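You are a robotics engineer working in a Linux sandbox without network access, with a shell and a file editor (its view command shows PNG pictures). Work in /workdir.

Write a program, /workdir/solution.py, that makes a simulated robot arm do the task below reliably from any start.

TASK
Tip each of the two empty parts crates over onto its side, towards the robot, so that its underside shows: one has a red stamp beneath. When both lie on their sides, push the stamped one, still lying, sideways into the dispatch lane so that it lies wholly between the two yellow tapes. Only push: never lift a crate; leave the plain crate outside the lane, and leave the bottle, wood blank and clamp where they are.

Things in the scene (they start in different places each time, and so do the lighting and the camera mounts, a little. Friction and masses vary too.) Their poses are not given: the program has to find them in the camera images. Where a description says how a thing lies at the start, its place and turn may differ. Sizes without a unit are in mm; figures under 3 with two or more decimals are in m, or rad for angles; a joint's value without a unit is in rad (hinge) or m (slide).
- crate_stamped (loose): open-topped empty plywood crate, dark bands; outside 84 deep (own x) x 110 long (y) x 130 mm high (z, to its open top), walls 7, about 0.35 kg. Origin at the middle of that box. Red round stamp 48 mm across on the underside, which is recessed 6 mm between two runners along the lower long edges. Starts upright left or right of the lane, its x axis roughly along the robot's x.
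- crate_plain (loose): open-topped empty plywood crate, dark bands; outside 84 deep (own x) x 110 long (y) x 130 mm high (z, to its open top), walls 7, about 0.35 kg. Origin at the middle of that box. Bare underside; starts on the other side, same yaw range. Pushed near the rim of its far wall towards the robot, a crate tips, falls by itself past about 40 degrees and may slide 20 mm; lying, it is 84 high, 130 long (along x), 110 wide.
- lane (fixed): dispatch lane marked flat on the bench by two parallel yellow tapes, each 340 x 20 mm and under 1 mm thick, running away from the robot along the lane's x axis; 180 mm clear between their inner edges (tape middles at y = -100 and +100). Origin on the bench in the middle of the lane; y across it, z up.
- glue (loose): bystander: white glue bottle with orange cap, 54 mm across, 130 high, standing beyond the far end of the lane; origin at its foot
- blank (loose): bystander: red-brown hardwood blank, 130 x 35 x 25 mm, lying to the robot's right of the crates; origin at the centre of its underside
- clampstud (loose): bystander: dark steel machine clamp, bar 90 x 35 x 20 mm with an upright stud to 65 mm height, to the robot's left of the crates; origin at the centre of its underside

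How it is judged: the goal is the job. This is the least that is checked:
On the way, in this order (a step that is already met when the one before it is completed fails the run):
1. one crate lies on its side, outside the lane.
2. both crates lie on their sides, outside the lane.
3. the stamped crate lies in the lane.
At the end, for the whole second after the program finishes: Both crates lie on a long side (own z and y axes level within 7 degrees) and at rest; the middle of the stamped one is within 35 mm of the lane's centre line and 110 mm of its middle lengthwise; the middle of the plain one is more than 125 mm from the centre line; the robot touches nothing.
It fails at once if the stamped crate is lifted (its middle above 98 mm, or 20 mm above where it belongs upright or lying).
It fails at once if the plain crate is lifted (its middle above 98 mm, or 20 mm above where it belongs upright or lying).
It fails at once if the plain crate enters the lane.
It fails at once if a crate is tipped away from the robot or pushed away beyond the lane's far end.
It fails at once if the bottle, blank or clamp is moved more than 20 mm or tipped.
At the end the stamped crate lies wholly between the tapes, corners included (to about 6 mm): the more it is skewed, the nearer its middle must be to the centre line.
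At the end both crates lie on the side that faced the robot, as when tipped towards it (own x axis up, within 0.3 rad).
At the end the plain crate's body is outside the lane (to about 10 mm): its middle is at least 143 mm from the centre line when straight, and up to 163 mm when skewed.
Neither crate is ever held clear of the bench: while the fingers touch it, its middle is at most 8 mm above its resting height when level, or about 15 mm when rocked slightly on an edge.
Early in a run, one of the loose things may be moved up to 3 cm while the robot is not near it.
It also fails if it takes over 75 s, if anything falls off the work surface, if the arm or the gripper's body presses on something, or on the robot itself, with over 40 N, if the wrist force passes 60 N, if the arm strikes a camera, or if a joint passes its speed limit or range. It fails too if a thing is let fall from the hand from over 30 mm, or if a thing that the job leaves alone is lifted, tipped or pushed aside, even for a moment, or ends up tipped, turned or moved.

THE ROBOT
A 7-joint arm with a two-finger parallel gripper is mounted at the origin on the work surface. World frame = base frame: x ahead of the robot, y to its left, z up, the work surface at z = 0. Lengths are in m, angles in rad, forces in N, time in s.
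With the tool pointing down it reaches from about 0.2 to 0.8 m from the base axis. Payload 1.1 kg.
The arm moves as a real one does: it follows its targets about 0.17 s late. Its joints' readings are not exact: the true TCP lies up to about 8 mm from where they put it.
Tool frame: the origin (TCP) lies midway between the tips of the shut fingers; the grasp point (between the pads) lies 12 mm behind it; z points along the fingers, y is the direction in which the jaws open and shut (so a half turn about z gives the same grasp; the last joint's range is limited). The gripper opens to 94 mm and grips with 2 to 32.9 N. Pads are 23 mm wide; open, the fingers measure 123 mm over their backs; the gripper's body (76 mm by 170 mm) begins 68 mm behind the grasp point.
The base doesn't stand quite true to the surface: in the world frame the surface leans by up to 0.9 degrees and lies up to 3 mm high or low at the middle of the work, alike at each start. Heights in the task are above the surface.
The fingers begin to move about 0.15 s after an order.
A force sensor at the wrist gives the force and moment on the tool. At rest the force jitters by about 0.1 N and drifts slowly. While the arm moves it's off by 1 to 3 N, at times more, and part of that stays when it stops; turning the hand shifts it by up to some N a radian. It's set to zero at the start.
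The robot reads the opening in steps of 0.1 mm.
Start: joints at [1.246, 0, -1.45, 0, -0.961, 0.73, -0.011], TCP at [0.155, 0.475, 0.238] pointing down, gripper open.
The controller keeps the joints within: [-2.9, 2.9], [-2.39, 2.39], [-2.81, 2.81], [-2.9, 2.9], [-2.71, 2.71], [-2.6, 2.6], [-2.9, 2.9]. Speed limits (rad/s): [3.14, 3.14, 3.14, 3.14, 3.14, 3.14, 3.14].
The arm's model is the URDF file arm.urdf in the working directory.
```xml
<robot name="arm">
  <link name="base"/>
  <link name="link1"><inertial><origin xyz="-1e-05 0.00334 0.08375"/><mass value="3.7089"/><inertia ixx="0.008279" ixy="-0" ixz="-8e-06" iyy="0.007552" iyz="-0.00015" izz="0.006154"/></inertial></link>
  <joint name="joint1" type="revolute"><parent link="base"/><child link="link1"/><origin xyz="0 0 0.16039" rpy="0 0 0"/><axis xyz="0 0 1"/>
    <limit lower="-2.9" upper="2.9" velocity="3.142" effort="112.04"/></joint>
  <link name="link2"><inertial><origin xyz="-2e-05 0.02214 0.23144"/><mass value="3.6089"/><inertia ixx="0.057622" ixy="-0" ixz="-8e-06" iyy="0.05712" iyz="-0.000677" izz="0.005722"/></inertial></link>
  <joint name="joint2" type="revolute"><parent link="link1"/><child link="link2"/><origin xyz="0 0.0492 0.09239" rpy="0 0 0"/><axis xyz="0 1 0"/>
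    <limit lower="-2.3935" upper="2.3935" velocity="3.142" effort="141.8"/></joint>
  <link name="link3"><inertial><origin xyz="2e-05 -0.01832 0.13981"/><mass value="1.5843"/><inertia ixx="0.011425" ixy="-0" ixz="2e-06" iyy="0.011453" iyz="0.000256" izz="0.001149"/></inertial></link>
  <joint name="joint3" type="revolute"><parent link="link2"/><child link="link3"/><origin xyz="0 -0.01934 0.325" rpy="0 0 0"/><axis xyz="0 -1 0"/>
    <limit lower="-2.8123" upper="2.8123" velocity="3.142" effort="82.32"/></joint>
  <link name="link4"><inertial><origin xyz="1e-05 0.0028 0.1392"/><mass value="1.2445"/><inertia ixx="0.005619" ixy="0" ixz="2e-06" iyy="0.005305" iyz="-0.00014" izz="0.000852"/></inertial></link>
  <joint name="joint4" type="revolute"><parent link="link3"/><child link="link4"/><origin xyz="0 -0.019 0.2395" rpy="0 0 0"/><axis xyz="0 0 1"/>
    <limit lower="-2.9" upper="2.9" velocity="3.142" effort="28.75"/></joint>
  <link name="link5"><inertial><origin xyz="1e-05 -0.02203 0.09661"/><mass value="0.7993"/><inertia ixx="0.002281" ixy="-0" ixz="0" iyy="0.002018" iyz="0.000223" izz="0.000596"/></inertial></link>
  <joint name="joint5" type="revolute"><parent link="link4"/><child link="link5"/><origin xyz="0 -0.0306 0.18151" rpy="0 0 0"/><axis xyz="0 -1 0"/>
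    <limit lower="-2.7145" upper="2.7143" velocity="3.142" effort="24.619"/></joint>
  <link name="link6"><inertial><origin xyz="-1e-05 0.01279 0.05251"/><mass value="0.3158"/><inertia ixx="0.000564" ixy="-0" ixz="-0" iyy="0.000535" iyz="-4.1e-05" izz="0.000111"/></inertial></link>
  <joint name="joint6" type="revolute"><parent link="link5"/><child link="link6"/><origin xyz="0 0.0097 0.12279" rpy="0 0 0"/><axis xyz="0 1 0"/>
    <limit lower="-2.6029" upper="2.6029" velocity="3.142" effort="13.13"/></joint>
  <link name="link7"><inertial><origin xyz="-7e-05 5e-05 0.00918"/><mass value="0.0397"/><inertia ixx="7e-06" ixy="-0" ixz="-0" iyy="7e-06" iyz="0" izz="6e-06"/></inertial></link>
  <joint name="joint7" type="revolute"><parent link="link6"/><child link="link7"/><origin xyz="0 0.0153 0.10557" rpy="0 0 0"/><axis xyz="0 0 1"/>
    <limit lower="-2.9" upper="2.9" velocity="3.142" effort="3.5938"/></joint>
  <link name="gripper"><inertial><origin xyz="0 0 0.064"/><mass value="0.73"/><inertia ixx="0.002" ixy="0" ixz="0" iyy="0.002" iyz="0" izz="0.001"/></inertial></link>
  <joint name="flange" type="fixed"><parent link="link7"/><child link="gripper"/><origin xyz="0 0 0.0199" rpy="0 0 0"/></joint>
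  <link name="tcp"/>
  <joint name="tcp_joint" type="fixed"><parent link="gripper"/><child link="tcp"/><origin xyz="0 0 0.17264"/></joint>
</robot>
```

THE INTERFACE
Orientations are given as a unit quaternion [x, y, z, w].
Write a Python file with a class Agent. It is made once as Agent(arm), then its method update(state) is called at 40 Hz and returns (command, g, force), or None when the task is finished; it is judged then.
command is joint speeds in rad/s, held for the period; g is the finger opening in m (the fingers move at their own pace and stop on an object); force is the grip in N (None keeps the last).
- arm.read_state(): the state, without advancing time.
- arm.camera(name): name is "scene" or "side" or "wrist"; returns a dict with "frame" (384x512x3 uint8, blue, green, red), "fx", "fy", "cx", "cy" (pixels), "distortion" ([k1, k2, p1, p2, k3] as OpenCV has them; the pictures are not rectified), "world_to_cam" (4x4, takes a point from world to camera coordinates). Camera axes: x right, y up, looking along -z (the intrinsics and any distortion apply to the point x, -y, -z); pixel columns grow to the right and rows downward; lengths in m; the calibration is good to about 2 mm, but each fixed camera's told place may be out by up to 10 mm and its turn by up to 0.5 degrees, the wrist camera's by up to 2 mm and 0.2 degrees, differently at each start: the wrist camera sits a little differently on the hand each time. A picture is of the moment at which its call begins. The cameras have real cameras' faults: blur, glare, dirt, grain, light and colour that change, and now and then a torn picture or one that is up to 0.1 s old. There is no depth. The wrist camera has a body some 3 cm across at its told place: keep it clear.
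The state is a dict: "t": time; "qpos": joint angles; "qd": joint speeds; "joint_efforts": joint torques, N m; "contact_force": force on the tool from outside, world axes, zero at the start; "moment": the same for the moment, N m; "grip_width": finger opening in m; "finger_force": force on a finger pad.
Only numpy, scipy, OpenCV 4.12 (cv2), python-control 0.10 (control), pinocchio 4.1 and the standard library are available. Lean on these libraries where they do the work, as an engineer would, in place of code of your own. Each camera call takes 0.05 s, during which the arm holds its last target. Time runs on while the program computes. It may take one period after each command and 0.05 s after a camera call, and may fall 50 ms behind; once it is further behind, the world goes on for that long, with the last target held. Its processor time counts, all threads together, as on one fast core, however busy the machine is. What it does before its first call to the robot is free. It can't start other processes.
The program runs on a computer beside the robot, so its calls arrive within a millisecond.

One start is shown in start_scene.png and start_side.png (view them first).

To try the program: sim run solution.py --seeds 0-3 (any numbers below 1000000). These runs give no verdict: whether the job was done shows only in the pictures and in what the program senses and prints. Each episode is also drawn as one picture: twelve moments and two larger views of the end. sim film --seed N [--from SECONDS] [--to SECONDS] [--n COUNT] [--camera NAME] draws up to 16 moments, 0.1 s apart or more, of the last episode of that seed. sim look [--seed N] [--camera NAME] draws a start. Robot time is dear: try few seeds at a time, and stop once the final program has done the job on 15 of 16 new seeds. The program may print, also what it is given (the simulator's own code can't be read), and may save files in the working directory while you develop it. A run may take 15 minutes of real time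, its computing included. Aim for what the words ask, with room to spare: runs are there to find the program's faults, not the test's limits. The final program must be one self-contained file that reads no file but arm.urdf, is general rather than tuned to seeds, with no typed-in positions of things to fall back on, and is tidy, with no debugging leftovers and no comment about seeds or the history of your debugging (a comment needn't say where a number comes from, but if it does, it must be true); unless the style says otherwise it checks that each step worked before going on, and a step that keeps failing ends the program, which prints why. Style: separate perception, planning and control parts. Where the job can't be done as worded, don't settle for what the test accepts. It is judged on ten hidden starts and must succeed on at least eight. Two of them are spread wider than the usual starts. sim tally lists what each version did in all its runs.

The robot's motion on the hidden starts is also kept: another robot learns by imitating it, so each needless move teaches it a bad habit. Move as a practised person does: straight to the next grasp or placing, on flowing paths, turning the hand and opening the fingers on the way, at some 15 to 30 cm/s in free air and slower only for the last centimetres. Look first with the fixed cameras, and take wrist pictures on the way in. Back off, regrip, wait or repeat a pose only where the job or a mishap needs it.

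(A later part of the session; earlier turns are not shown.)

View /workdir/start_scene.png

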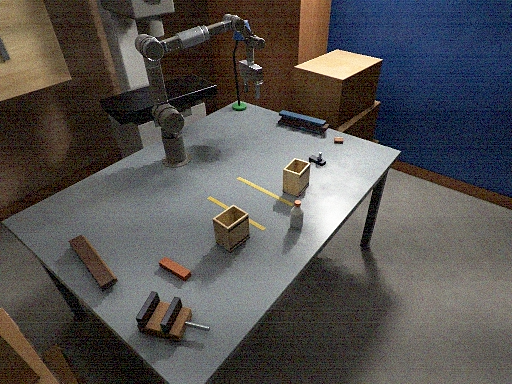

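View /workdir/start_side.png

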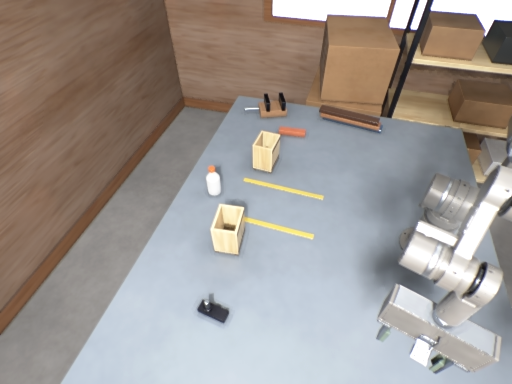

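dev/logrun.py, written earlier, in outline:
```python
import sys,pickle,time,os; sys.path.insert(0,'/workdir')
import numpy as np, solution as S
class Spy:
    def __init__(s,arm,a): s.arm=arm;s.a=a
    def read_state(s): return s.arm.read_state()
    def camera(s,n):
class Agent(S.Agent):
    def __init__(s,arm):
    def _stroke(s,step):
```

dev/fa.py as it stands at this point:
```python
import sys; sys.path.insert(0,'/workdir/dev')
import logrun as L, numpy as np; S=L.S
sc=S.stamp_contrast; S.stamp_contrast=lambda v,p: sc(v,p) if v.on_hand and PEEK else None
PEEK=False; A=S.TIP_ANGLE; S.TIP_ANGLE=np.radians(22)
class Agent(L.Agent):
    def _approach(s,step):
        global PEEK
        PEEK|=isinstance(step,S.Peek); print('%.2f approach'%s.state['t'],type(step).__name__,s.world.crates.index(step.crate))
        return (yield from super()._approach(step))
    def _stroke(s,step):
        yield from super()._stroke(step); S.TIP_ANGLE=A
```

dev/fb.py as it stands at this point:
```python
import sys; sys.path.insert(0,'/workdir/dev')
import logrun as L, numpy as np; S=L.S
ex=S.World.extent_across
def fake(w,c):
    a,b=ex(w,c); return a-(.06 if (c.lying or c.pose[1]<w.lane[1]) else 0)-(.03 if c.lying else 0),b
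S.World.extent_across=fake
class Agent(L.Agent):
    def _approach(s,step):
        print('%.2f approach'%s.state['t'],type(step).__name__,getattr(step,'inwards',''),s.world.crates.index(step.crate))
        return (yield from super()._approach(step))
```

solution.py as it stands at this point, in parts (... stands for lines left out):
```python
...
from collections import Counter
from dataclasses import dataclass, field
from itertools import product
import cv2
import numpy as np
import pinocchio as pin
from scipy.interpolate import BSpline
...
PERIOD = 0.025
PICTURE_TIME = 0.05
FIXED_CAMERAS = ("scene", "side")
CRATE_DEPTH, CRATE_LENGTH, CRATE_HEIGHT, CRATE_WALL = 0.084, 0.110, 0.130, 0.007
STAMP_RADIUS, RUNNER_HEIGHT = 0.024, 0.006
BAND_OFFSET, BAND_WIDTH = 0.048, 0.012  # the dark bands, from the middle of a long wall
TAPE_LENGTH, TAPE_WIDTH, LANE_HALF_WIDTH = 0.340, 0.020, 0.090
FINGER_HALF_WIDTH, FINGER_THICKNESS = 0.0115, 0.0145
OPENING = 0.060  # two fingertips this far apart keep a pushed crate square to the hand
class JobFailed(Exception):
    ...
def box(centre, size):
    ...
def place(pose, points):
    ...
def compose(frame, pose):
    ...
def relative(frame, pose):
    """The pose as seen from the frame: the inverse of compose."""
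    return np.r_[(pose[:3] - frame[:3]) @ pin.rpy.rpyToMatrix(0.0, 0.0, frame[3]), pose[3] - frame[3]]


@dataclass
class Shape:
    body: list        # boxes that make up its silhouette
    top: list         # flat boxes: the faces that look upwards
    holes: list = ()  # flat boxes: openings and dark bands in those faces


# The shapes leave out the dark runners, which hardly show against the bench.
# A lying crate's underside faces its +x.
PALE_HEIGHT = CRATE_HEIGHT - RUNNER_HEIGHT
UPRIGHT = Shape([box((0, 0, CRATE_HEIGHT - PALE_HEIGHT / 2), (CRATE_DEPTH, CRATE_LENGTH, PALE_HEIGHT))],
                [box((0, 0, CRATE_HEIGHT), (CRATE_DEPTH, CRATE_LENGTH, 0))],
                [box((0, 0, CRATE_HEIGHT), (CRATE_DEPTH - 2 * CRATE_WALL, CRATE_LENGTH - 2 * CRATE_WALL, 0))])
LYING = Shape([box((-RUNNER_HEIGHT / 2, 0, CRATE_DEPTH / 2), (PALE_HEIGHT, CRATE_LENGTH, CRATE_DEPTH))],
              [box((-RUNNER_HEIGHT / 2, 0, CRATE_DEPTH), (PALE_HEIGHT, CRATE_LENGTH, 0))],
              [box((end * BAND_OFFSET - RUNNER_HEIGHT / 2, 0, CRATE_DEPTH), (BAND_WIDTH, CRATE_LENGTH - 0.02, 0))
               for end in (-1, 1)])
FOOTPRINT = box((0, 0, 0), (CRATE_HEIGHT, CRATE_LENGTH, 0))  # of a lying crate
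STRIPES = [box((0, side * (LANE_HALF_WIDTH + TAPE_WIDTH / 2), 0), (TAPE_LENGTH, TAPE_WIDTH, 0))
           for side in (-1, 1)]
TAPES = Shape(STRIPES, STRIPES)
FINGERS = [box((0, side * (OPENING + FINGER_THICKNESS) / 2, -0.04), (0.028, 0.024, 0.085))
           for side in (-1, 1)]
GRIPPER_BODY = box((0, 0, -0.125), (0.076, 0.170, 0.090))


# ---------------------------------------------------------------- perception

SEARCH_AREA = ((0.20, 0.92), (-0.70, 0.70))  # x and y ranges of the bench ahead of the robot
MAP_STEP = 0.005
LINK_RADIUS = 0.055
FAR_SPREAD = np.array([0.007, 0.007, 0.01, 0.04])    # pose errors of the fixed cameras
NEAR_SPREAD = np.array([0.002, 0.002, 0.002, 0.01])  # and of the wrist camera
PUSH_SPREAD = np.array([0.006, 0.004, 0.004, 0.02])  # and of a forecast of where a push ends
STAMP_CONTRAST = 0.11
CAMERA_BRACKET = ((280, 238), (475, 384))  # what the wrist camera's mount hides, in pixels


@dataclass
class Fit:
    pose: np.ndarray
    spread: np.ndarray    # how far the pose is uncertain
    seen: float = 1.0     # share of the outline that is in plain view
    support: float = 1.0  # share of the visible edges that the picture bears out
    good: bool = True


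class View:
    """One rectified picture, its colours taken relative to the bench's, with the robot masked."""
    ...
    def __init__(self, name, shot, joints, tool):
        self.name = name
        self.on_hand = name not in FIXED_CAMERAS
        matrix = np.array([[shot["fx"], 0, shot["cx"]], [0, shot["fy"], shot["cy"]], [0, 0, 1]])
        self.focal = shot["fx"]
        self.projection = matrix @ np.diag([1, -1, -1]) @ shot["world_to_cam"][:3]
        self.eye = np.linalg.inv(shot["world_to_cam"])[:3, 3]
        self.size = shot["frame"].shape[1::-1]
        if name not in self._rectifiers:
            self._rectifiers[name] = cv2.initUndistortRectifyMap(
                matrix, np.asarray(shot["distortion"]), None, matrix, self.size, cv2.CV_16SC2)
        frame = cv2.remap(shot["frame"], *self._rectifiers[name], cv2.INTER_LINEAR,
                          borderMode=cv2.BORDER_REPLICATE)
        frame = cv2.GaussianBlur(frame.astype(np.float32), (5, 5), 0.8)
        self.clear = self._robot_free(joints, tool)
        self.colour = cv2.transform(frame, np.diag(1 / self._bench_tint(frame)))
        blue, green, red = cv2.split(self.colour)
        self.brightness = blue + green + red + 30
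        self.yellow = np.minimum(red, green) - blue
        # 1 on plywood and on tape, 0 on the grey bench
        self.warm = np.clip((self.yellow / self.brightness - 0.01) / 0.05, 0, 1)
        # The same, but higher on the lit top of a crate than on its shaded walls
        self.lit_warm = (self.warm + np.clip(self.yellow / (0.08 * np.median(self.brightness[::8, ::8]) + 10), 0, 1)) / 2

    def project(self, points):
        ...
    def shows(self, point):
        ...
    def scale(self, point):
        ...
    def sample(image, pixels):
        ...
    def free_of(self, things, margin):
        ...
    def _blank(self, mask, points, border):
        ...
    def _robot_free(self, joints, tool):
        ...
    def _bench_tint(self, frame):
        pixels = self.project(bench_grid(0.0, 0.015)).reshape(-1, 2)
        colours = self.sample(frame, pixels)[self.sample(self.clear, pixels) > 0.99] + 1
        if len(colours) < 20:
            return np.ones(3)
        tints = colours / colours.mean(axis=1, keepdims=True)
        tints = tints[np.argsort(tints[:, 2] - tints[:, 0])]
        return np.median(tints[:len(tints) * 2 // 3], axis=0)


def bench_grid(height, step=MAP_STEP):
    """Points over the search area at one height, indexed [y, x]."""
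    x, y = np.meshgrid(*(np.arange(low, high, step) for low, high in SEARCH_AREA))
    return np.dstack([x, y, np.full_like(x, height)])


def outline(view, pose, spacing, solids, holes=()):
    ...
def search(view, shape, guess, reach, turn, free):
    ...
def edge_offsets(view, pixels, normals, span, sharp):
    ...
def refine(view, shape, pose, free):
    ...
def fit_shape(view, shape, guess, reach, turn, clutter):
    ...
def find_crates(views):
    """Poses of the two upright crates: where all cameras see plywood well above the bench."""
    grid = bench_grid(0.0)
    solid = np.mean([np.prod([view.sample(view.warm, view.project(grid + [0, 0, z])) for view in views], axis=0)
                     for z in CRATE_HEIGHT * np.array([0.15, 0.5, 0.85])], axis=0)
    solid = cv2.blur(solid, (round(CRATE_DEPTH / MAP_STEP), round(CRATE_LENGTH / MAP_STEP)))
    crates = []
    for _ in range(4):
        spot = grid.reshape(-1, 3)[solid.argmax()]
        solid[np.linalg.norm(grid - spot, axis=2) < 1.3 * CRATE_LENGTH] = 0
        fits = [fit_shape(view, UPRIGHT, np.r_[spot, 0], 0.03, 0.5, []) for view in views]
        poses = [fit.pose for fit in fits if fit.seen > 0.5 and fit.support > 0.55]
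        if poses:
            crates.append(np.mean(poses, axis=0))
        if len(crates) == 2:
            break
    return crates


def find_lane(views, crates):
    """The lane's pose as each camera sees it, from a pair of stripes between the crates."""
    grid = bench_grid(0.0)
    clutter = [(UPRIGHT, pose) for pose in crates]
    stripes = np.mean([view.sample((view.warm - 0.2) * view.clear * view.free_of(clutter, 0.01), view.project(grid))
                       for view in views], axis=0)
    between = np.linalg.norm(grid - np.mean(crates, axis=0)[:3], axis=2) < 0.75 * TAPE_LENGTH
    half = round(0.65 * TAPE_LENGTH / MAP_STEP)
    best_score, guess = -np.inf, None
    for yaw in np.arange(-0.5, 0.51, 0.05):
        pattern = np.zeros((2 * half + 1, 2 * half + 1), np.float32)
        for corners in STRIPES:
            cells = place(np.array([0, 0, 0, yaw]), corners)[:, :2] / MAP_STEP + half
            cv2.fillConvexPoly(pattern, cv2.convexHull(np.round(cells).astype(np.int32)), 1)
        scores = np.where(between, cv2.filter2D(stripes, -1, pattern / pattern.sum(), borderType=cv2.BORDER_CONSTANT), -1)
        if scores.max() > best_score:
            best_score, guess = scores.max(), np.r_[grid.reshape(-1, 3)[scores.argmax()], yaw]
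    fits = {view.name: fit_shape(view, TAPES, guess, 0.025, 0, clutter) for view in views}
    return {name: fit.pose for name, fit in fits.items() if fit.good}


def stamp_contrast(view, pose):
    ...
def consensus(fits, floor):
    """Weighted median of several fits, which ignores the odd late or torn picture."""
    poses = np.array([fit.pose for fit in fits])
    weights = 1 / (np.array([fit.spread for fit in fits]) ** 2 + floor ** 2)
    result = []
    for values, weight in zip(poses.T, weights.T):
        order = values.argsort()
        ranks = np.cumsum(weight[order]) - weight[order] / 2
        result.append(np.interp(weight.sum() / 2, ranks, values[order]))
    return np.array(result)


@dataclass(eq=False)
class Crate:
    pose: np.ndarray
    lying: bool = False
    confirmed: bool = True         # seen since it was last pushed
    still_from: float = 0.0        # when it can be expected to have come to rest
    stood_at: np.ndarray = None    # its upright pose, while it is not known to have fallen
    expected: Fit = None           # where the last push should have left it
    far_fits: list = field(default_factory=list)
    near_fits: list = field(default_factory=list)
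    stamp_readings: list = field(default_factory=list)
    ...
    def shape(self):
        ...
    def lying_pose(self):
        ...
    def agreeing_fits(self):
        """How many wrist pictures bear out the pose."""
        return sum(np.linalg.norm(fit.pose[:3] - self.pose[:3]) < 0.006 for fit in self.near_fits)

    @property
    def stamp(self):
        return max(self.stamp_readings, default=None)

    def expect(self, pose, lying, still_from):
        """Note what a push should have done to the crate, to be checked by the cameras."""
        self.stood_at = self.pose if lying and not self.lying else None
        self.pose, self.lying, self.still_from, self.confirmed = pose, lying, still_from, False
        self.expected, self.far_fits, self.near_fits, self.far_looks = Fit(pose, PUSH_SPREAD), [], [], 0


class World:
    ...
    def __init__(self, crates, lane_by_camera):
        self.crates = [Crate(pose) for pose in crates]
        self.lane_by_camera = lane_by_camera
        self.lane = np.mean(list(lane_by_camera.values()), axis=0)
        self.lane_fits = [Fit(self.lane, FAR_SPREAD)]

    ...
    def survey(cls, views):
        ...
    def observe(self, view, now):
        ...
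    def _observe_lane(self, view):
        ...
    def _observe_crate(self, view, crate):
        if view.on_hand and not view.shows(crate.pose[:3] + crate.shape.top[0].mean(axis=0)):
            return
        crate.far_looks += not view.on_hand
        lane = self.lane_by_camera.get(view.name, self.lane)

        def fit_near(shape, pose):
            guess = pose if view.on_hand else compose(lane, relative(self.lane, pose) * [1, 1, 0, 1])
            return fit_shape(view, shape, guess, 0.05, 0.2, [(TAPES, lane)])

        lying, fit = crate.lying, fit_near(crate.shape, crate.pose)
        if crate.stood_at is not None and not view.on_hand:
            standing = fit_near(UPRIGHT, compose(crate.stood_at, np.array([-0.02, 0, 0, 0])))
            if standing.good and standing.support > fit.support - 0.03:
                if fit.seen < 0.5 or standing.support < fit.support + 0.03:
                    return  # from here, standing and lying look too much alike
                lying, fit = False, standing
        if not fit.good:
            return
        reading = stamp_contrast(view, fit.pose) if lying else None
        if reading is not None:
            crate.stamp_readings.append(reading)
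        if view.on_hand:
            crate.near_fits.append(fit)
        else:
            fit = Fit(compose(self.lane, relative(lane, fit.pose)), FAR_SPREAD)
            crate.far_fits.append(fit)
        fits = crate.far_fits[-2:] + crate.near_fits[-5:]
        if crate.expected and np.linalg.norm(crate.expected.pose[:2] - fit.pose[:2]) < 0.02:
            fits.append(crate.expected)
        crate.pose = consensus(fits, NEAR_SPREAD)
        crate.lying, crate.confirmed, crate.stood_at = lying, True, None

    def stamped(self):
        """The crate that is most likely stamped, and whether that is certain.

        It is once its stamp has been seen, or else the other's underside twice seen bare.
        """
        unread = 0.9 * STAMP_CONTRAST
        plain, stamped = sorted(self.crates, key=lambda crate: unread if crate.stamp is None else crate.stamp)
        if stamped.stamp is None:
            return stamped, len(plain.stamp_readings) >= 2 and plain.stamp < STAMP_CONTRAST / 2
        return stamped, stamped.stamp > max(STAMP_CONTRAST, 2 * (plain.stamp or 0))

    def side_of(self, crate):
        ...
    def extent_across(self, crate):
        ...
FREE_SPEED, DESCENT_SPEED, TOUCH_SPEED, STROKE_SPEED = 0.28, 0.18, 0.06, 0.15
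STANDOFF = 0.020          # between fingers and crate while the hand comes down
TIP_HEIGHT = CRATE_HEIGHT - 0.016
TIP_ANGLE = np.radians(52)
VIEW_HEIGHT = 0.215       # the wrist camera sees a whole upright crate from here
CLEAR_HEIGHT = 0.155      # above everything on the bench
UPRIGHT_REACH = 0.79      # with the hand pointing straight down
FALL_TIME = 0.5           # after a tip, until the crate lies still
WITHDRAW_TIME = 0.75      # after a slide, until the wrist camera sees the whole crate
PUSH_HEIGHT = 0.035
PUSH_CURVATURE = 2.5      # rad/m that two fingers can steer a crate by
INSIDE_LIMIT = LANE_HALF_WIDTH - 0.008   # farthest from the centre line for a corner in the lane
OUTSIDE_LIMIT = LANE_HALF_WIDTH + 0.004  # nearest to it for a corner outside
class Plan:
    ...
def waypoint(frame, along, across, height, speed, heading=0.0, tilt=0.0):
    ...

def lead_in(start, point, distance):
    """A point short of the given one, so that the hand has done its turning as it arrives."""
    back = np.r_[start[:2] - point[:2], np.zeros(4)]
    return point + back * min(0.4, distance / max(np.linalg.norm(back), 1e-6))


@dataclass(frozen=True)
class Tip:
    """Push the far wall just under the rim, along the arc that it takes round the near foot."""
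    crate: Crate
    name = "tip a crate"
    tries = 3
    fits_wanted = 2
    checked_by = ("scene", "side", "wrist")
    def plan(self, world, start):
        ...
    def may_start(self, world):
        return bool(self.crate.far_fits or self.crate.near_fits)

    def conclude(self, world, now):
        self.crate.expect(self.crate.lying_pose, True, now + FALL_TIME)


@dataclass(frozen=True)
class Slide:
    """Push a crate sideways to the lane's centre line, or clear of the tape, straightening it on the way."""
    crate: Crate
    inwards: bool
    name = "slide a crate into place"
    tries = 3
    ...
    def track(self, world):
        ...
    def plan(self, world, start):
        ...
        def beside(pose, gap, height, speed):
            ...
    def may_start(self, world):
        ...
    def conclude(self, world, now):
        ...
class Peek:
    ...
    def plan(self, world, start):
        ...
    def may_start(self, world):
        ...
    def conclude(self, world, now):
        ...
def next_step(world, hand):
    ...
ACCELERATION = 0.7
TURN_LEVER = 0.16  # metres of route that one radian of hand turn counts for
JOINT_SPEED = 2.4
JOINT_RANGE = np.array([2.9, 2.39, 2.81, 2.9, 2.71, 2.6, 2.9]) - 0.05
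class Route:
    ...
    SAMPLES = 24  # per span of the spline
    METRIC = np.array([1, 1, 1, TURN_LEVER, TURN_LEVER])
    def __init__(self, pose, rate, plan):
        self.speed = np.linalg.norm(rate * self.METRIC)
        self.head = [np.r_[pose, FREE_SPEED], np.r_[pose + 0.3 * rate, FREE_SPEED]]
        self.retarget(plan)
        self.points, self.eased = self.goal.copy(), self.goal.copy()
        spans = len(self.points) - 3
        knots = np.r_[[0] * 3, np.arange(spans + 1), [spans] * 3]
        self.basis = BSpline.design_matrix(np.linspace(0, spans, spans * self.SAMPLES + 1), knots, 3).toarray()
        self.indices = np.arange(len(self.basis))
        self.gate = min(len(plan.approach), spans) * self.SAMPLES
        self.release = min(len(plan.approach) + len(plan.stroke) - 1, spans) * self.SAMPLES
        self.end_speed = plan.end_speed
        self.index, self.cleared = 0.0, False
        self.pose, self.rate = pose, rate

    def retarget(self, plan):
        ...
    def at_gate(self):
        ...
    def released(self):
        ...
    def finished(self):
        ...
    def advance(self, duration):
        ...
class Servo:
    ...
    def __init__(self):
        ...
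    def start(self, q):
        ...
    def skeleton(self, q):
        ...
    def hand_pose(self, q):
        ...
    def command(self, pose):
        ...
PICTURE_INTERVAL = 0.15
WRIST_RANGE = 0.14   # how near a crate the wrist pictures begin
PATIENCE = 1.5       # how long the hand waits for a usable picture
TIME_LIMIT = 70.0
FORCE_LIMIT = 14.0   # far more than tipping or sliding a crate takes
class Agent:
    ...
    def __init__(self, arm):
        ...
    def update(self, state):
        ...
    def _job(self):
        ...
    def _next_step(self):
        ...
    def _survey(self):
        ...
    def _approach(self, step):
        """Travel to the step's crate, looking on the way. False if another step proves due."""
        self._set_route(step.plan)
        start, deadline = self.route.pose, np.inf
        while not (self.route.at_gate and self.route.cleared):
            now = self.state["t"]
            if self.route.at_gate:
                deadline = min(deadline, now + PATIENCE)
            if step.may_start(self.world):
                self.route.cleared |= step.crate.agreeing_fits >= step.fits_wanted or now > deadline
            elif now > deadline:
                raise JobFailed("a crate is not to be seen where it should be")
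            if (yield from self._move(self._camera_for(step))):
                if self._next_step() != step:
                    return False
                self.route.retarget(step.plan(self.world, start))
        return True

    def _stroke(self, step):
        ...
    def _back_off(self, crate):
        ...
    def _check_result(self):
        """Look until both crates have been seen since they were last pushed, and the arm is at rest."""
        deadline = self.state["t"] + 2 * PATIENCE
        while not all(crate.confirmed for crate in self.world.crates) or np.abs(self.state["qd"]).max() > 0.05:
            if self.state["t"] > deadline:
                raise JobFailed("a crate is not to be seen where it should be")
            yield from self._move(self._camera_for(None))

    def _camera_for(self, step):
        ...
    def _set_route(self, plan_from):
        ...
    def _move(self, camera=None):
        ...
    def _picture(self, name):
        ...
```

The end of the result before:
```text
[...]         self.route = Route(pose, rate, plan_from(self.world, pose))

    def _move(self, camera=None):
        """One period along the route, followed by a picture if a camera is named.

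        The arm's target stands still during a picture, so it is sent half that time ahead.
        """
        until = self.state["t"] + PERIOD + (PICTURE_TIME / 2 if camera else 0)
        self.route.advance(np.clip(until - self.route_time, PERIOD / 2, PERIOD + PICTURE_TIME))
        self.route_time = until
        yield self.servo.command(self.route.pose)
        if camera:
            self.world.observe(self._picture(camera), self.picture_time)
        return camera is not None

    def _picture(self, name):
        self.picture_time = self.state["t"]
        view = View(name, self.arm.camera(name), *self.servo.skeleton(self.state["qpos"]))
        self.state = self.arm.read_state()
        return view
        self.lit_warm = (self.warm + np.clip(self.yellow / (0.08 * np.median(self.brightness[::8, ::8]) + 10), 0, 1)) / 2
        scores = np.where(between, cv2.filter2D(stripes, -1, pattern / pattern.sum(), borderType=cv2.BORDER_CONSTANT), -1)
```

```bash
cd /workdir; python3 - <<'E'
s=open('solution.py').read()
def rep(a,b):
    global s
    assert s.count(a)==1,a
    s=s.replace(a,b)
def between(a,b,new):
    global s
    i=s.index(a);j=s.index(b,i);s=s[:i]+new+s[j:]
rep('''        self.lit_warm = (self.warm + np.clip(self.yellow / (0.08 * np.median(self.brightness[::8, ::8]) + 10), 0, 1)) / 2
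''','''        lit_level = 0.08 * np.median(self.brightness[::8, ::8]) + 10
        self.lit_warm = (self.warm + np.clip(self.yellow / lit_level, 0, 1)) / 2
''')
rep('''        scores = np.where(between, cv2.filter2D(stripes, -1, pattern / pattern.sum(), borderType=cv2.BORDER_CONSTANT), -1)
''','''        scores = cv2.filter2D(stripes, -1, pattern / pattern.sum(), borderType=cv2.BORDER_CONSTANT)
        scores[~between] = -1
''')
rep('''def bench_grid(height, step=MAP_STEP):
    """Points over the search area at one height, indexed [y, x]."""''','''def bench_grid(step=MAP_STEP):
    """Points on the bench over the search area, indexed [y, x]."""''')
rep("np.full_like(x, height)","np.zeros_like(x)")
s=s.replace("bench_grid(0.0, 0.015)","bench_grid(0.015)").replace("bench_grid(0.0)","bench_grid()")
rep("STAMP_CONTRAST = 0.11","AGREEMENT = 0.018     # two rough positions this close are taken to be the same\nSTAMP_CONTRAST = 0.11  # least difference in hue that counts as a stamp")
rep("AGREEMENT = 0.018     #","AGREEMENT = 0.018      #")
rep('''    pose: np.ndarray
    lying: bool = False
''','''    pose: np.ndarray
    expected: Fit                  # where it was first seen, or the last push should have left it
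    lying: bool = False
''')
rep("    expected: Fit = None           # where the last push should have left it\n","")
rep("[Crate(pose) for pose in crates]","[Crate(pose, Fit(pose, FAR_SPREAD)) for pose in crates]")
between("        lying, fit = crate.lying, fit_near","    def stamped",'''        def for_the_hand(fit):
            return fit if view.on_hand else Fit(compose(self.lane, relative(lane, fit.pose)), FAR_SPREAD)

        fit = fit_near(crate.shape, crate.pose)
        if crate.stood_at is not None and not view.on_hand:
            standing = fit_near(UPRIGHT, compose(crate.stood_at, np.array([-0.02, 0, 0, 0])))
            if standing.good and standing.support > fit.support - 0.03:
                if fit.seen > 0.5 and standing.support > fit.support + 0.03:
                    crate.expect(for_the_hand(standing).pose, False, crate.still_from)
                return
        if fit.good and crate.accept(for_the_hand(fit), view.on_hand) and crate.lying:
            reading = stamp_contrast(view, fit.pose)
            if reading is not None:
                crate.stamp_readings.append(reading)

''')
rep('''    def expect(self, pose, lying, still_from):''','''    def accept(self, fit, near):
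        """Take in a sighting. One from afar counts only if the forecast or another sighting agrees."""
        def agrees(other):
            return np.linalg.norm(other.pose[:2] - fit.pose[:2]) < AGREEMENT

        trusted = near or any(map(agrees, [self.expected] + self.far_fits + self.near_fits))
        (self.near_fits if near else self.far_fits).append(fit)
        if trusted:
            rough = list(filter(agrees, [self.expected] + self.far_fits[-2:]))
            self.pose = consensus(rough + self.near_fits[-5:], NEAR_SPREAD)
            self.confirmed, self.stood_at = True, None
        return trusted

    def expect(self, pose, lying, still_from):''')
rep('''        self.head = [np.r_[pose, FREE_SPEED], np.r_[pose + 0.3 * rate, FREE_SPEED]]
''','''        onward = pose + 0.3 * rate  # carry on the present motion, but never downwards
        onward[2] = max(onward[2], pose[2])
        self.head = [np.r_[pose, FREE_SPEED], np.r_[onward, FREE_SPEED]]
''')
rep('''                if self._next_step() != step:
                    return False
''','''                if self._next_step() != step:
                    self.route.cleared = False
                    return False
''')
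rep('''        self.gate = min(''','''        # The gate is where the approach ends, the release where the stroke does.
        self.gate = min(''')
rep('''@dataclass(frozen=True)
class Tip:''','''# Every step can plan its route, say whether it may start, and conclude what it has done to its
# crate. It wants some agreeing wrist pictures first, and names the cameras that check it, in order.

@dataclass(frozen=True)
class Tip:''')
rep('''        """Look until both crates have been seen since they were last pushed, and the arm is at rest."""''','''        """Look until both crates have been seen since their last push and the arm is at rest."""''')
open('solution.py','w').write(s)
E
awk 'length>120' solution.py; python3 -m pyflakes solution.py 2>&1 | head -3
cat > dev/fb.py <<'E'
import sys; sys.path.insert(0,'/workdir/dev')
import logrun as L, numpy as np; S=L.S
ex=S.World.extent_across;off={}
def fake(w,c):
    a,b=ex(w,c)
    if c.lying and c.confirmed: a-=off.setdefault(c,a-.07)
    return a,b
S.World.extent_across=fake
class Agent(L.Agent):
    def _approach(s,step):
        print('%.2f approach'%s.state['t'],type(step).__name__,getattr(step,'inwards',''),s.world.crates.index(step.crate))
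        return (yield from super()._approach(step))
E
sim run dev/fa.py --seeds 8; sim run dev/fb.py --seeds 9; sim run dev/logrun.py --seeds 10-13
```

```text
seed 8: ran (19.75 s, 0.07 s of it while the program computed)
  peaks (forces smoothed over 0.04 s; joint_speed as a share of its limit): {'wrist_N': 3.83, 'joint_speed': 0.66}
  printed:
    0.10 approach Tip 1
    2.60 Tip pose [ 0.608  0.276 -0.003 -0.026] in lane [ 0.121  0.207 -0.003 -0.045] fits 3 3
    3.92 approach Tip 0
    4.62 approach Tip 1
    6.05 Tip pose [ 0.609  0.278 -0.009 -0.033] in lane [ 0.123  0.209 -0.007 -0.054] fits 3 3
    7.85 approach Tip 0
    9.93 Tip pose [ 0.585 -0.142 -0.003 -0.082] in lane [ 0.09  -0.21   0.001 -0.104] fits 3 3
    11.72 approach Slide 1
    12.72 approach Peek 1
    13.55 approach Slide 1
    15.28 Slide pose [ 0.498  0.279 -0.01  -0.041] in lane [ 0.013  0.212 -0.004 -0.064] fits 3 3
    Done: the stamped crate lies in the lane and the plain one outside it.
    lane [ 0.49   0.066 -0.006  0.023] 15 pics 22
      end [-0.019 -0.198  0.    -0.105] True stamp []
      end [ 0.008  0.002 -0.002 -0.001] True stamp [0.29  0.408 0.451]
    /workdir/data/run_216471_787.pkl
seed 8 drawn, picture: /workdir/pics/film_15_8.png
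1 run
seed 9: ran (18.51 s, 0.11 s of it while the program computed)
  peaks (forces smoothed over 0.04 s; joint_speed as a share of its limit): {'wrist_N': 6.65, 'joint_speed': 0.64}
  printed:
    0.10 approach Tip  1
    2.63 Tip pose [ 0.616  0.19  -0.005  0.19 ] in lane [ 0.116  0.226 -0.005  0.174] fits 3 3
    4.43 approach Tip  0
    6.43 Tip pose [ 0.596 -0.25  -0.003 -0.156] in lane [ 0.086 -0.212  0.003 -0.178] fits 3 3
    8.23 approach Slide True 1
    8.78 approach Slide False 0
    10.16 Slide pose [ 0.486 -0.233 -0.005 -0.154] in lane [-0.023 -0.193  0.001 -0.177] fits 4 3
    11.96 approach Slide True 1
    14.06 Slide pose [ 0.507  0.167 -0.008  0.186] in lane [ 0.007  0.207 -0.002  0.164] fits 3 3
    Done: the stamped crate lies in the lane and the plain one outside it.
    lane [ 0.504 -0.041 -0.006  0.022] 17 pics 20
      end [-0.029 -0.23   0.001 -0.081] True stamp [-0.011]
      end [ 0.022  0.001 -0.001  0.002] True stamp [0.204 0.242]
    /workdir/data/run_216491_706.pkl
seed 9 drawn, picture: /workdir/pics/film_16_9.png
1 run
seed 10: ran (14.17 s, 0.12 s of it while the program computed)
  peaks (forces smoothed over 0.04 s; joint_speed as a share of its limit): {'wrist_N': 1.91, 'joint_speed': 0.65}
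  printed:
    2.59 Tip pose [ 0.555  0.189 -0.007 -0.104] in lane [ 0.106  0.194 -0.007 -0.059] fits 3 3
    6.37 Tip pose [ 0.537 -0.197 -0.003  0.096] in lane [ 0.104 -0.191  0.004  0.136] fits 3 3
    9.74 Slide pose [ 0.427 -0.208 -0.006  0.096] in lane [-0.005 -0.206  0.001  0.136] fits 3 3
    Done: the stamped crate lies in the lane and the plain one outside it.
    lane [ 0.441 -0.002 -0.007 -0.04 ] 10 pics 14
      end [ 0.001  0.202 -0.    -0.064] True stamp [0.004 0.008]
      end [-0.016 -0.003 -0.002  0.001] True stamp [0.342]
    /workdir/data/run_216508_220.pkl
seed 11: ran (15.87 s, 0.12 s of it while the program computed)
  peaks (forces smoothed over 0.04 s; joint_speed as a share of its limit): {'wrist_N': 5.73, 'joint_speed': 0.5}
  printed:
    2.69 Tip pose [ 0.54   0.137 -0.007 -0.201] in lane [ 0.091  0.225 -0.012 -0.145] fits 4 3
    6.69 Tip pose [ 0.555 -0.294 -0.003 -0.053] in lane [ 0.128 -0.202  0.004  0.001] fits 3 3
    11.14 Slide pose [ 0.434  0.159 -0.009 -0.203] in lane [-0.017  0.244 -0.003 -0.149] fits 3 3
    Done: the stamped crate lies in the lane and the plain one outside it.
    lane [ 0.438 -0.085 -0.006 -0.054] 13 pics 16
      end [-0.031  0.003 -0.002  0.002] True stamp [0.339 0.343]
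      end [ 0.018 -0.202  0.003  0.003] True stamp [0.006]
    /workdir/data/run_216509_919.pkl
seed 12: ran (13.97 s, 0.1 s of it while the program computed)
  peaks (forces smoothed over 0.04 s; joint_speed as a share of its limit): {'wrist_N': 2.84, 'joint_speed': 0.69}
  printed:
    2.55 Tip pose [ 0.546  0.201 -0.003 -0.025] in lane [ 0.085  0.204 -0.002  0.018] fits 3 3
    6.35 Tip pose [ 0.557 -0.193 -0.003 -0.194] in lane [ 0.125 -0.193  0.003 -0.156] fits 3 3
    9.72 Slide pose [ 0.45  -0.173 -0.005 -0.196] in lane [ 0.017 -0.178  0.001 -0.157] fits 3 3
    Done: the stamped crate lies in the lane and the plain one outside it.
    lane [ 0.44   0.005 -0.005 -0.039] 9 pics 15
      end [-0.     0.197  0.003  0.014] True stamp []
      end [ 0.031 -0.002 -0.001 -0.001] True stamp [0.428]
    /workdir/data/run_216508_835.pkl
seed 13: ran (14.7 s, 0.1 s of it while the program computed)
  peaks (forces smoothed over 0.04 s; joint_speed as a share of its limit): {'wrist_N': 7.08, 'joint_speed': 0.75}
  printed:
    2.42 Tip pose [ 0.586  0.335 -0.007  0.094] in lane [ 0.087  0.229 -0.006  0.129] fits 3 3
    6.28 Tip pose [ 0.612 -0.085 -0.003 -0.232] in lane [ 0.126 -0.19   0.004 -0.2  ] fits 3 3
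    10.57 Slide pose [ 0.506 -0.051 -0.006 -0.234] in lane [ 0.02  -0.159  0.001 -0.203] fits 4 3
    Done: the stamped crate lies in the lane and the plain one outside it.
    lane [ 0.491  0.108 -0.007 -0.031] 13 pics 16
      end [ 0.033 -0.001 -0.     0.003] True stamp [0.322]
      end [-0.014  0.213 -0.     0.143] True stamp [0.002]
    /workdir/data/run_216509_227.pkl
seed 10 drawn, picture: /workdir/pics/film_20_10.png
seed 11 drawn, picture: /workdir/pics/film_20_11.png
seed 12 drawn, picture: /workdir/pics/film_20_12.png
seed 13 drawn, picture: /workdir/pics/film_20_13.png
4 run
```

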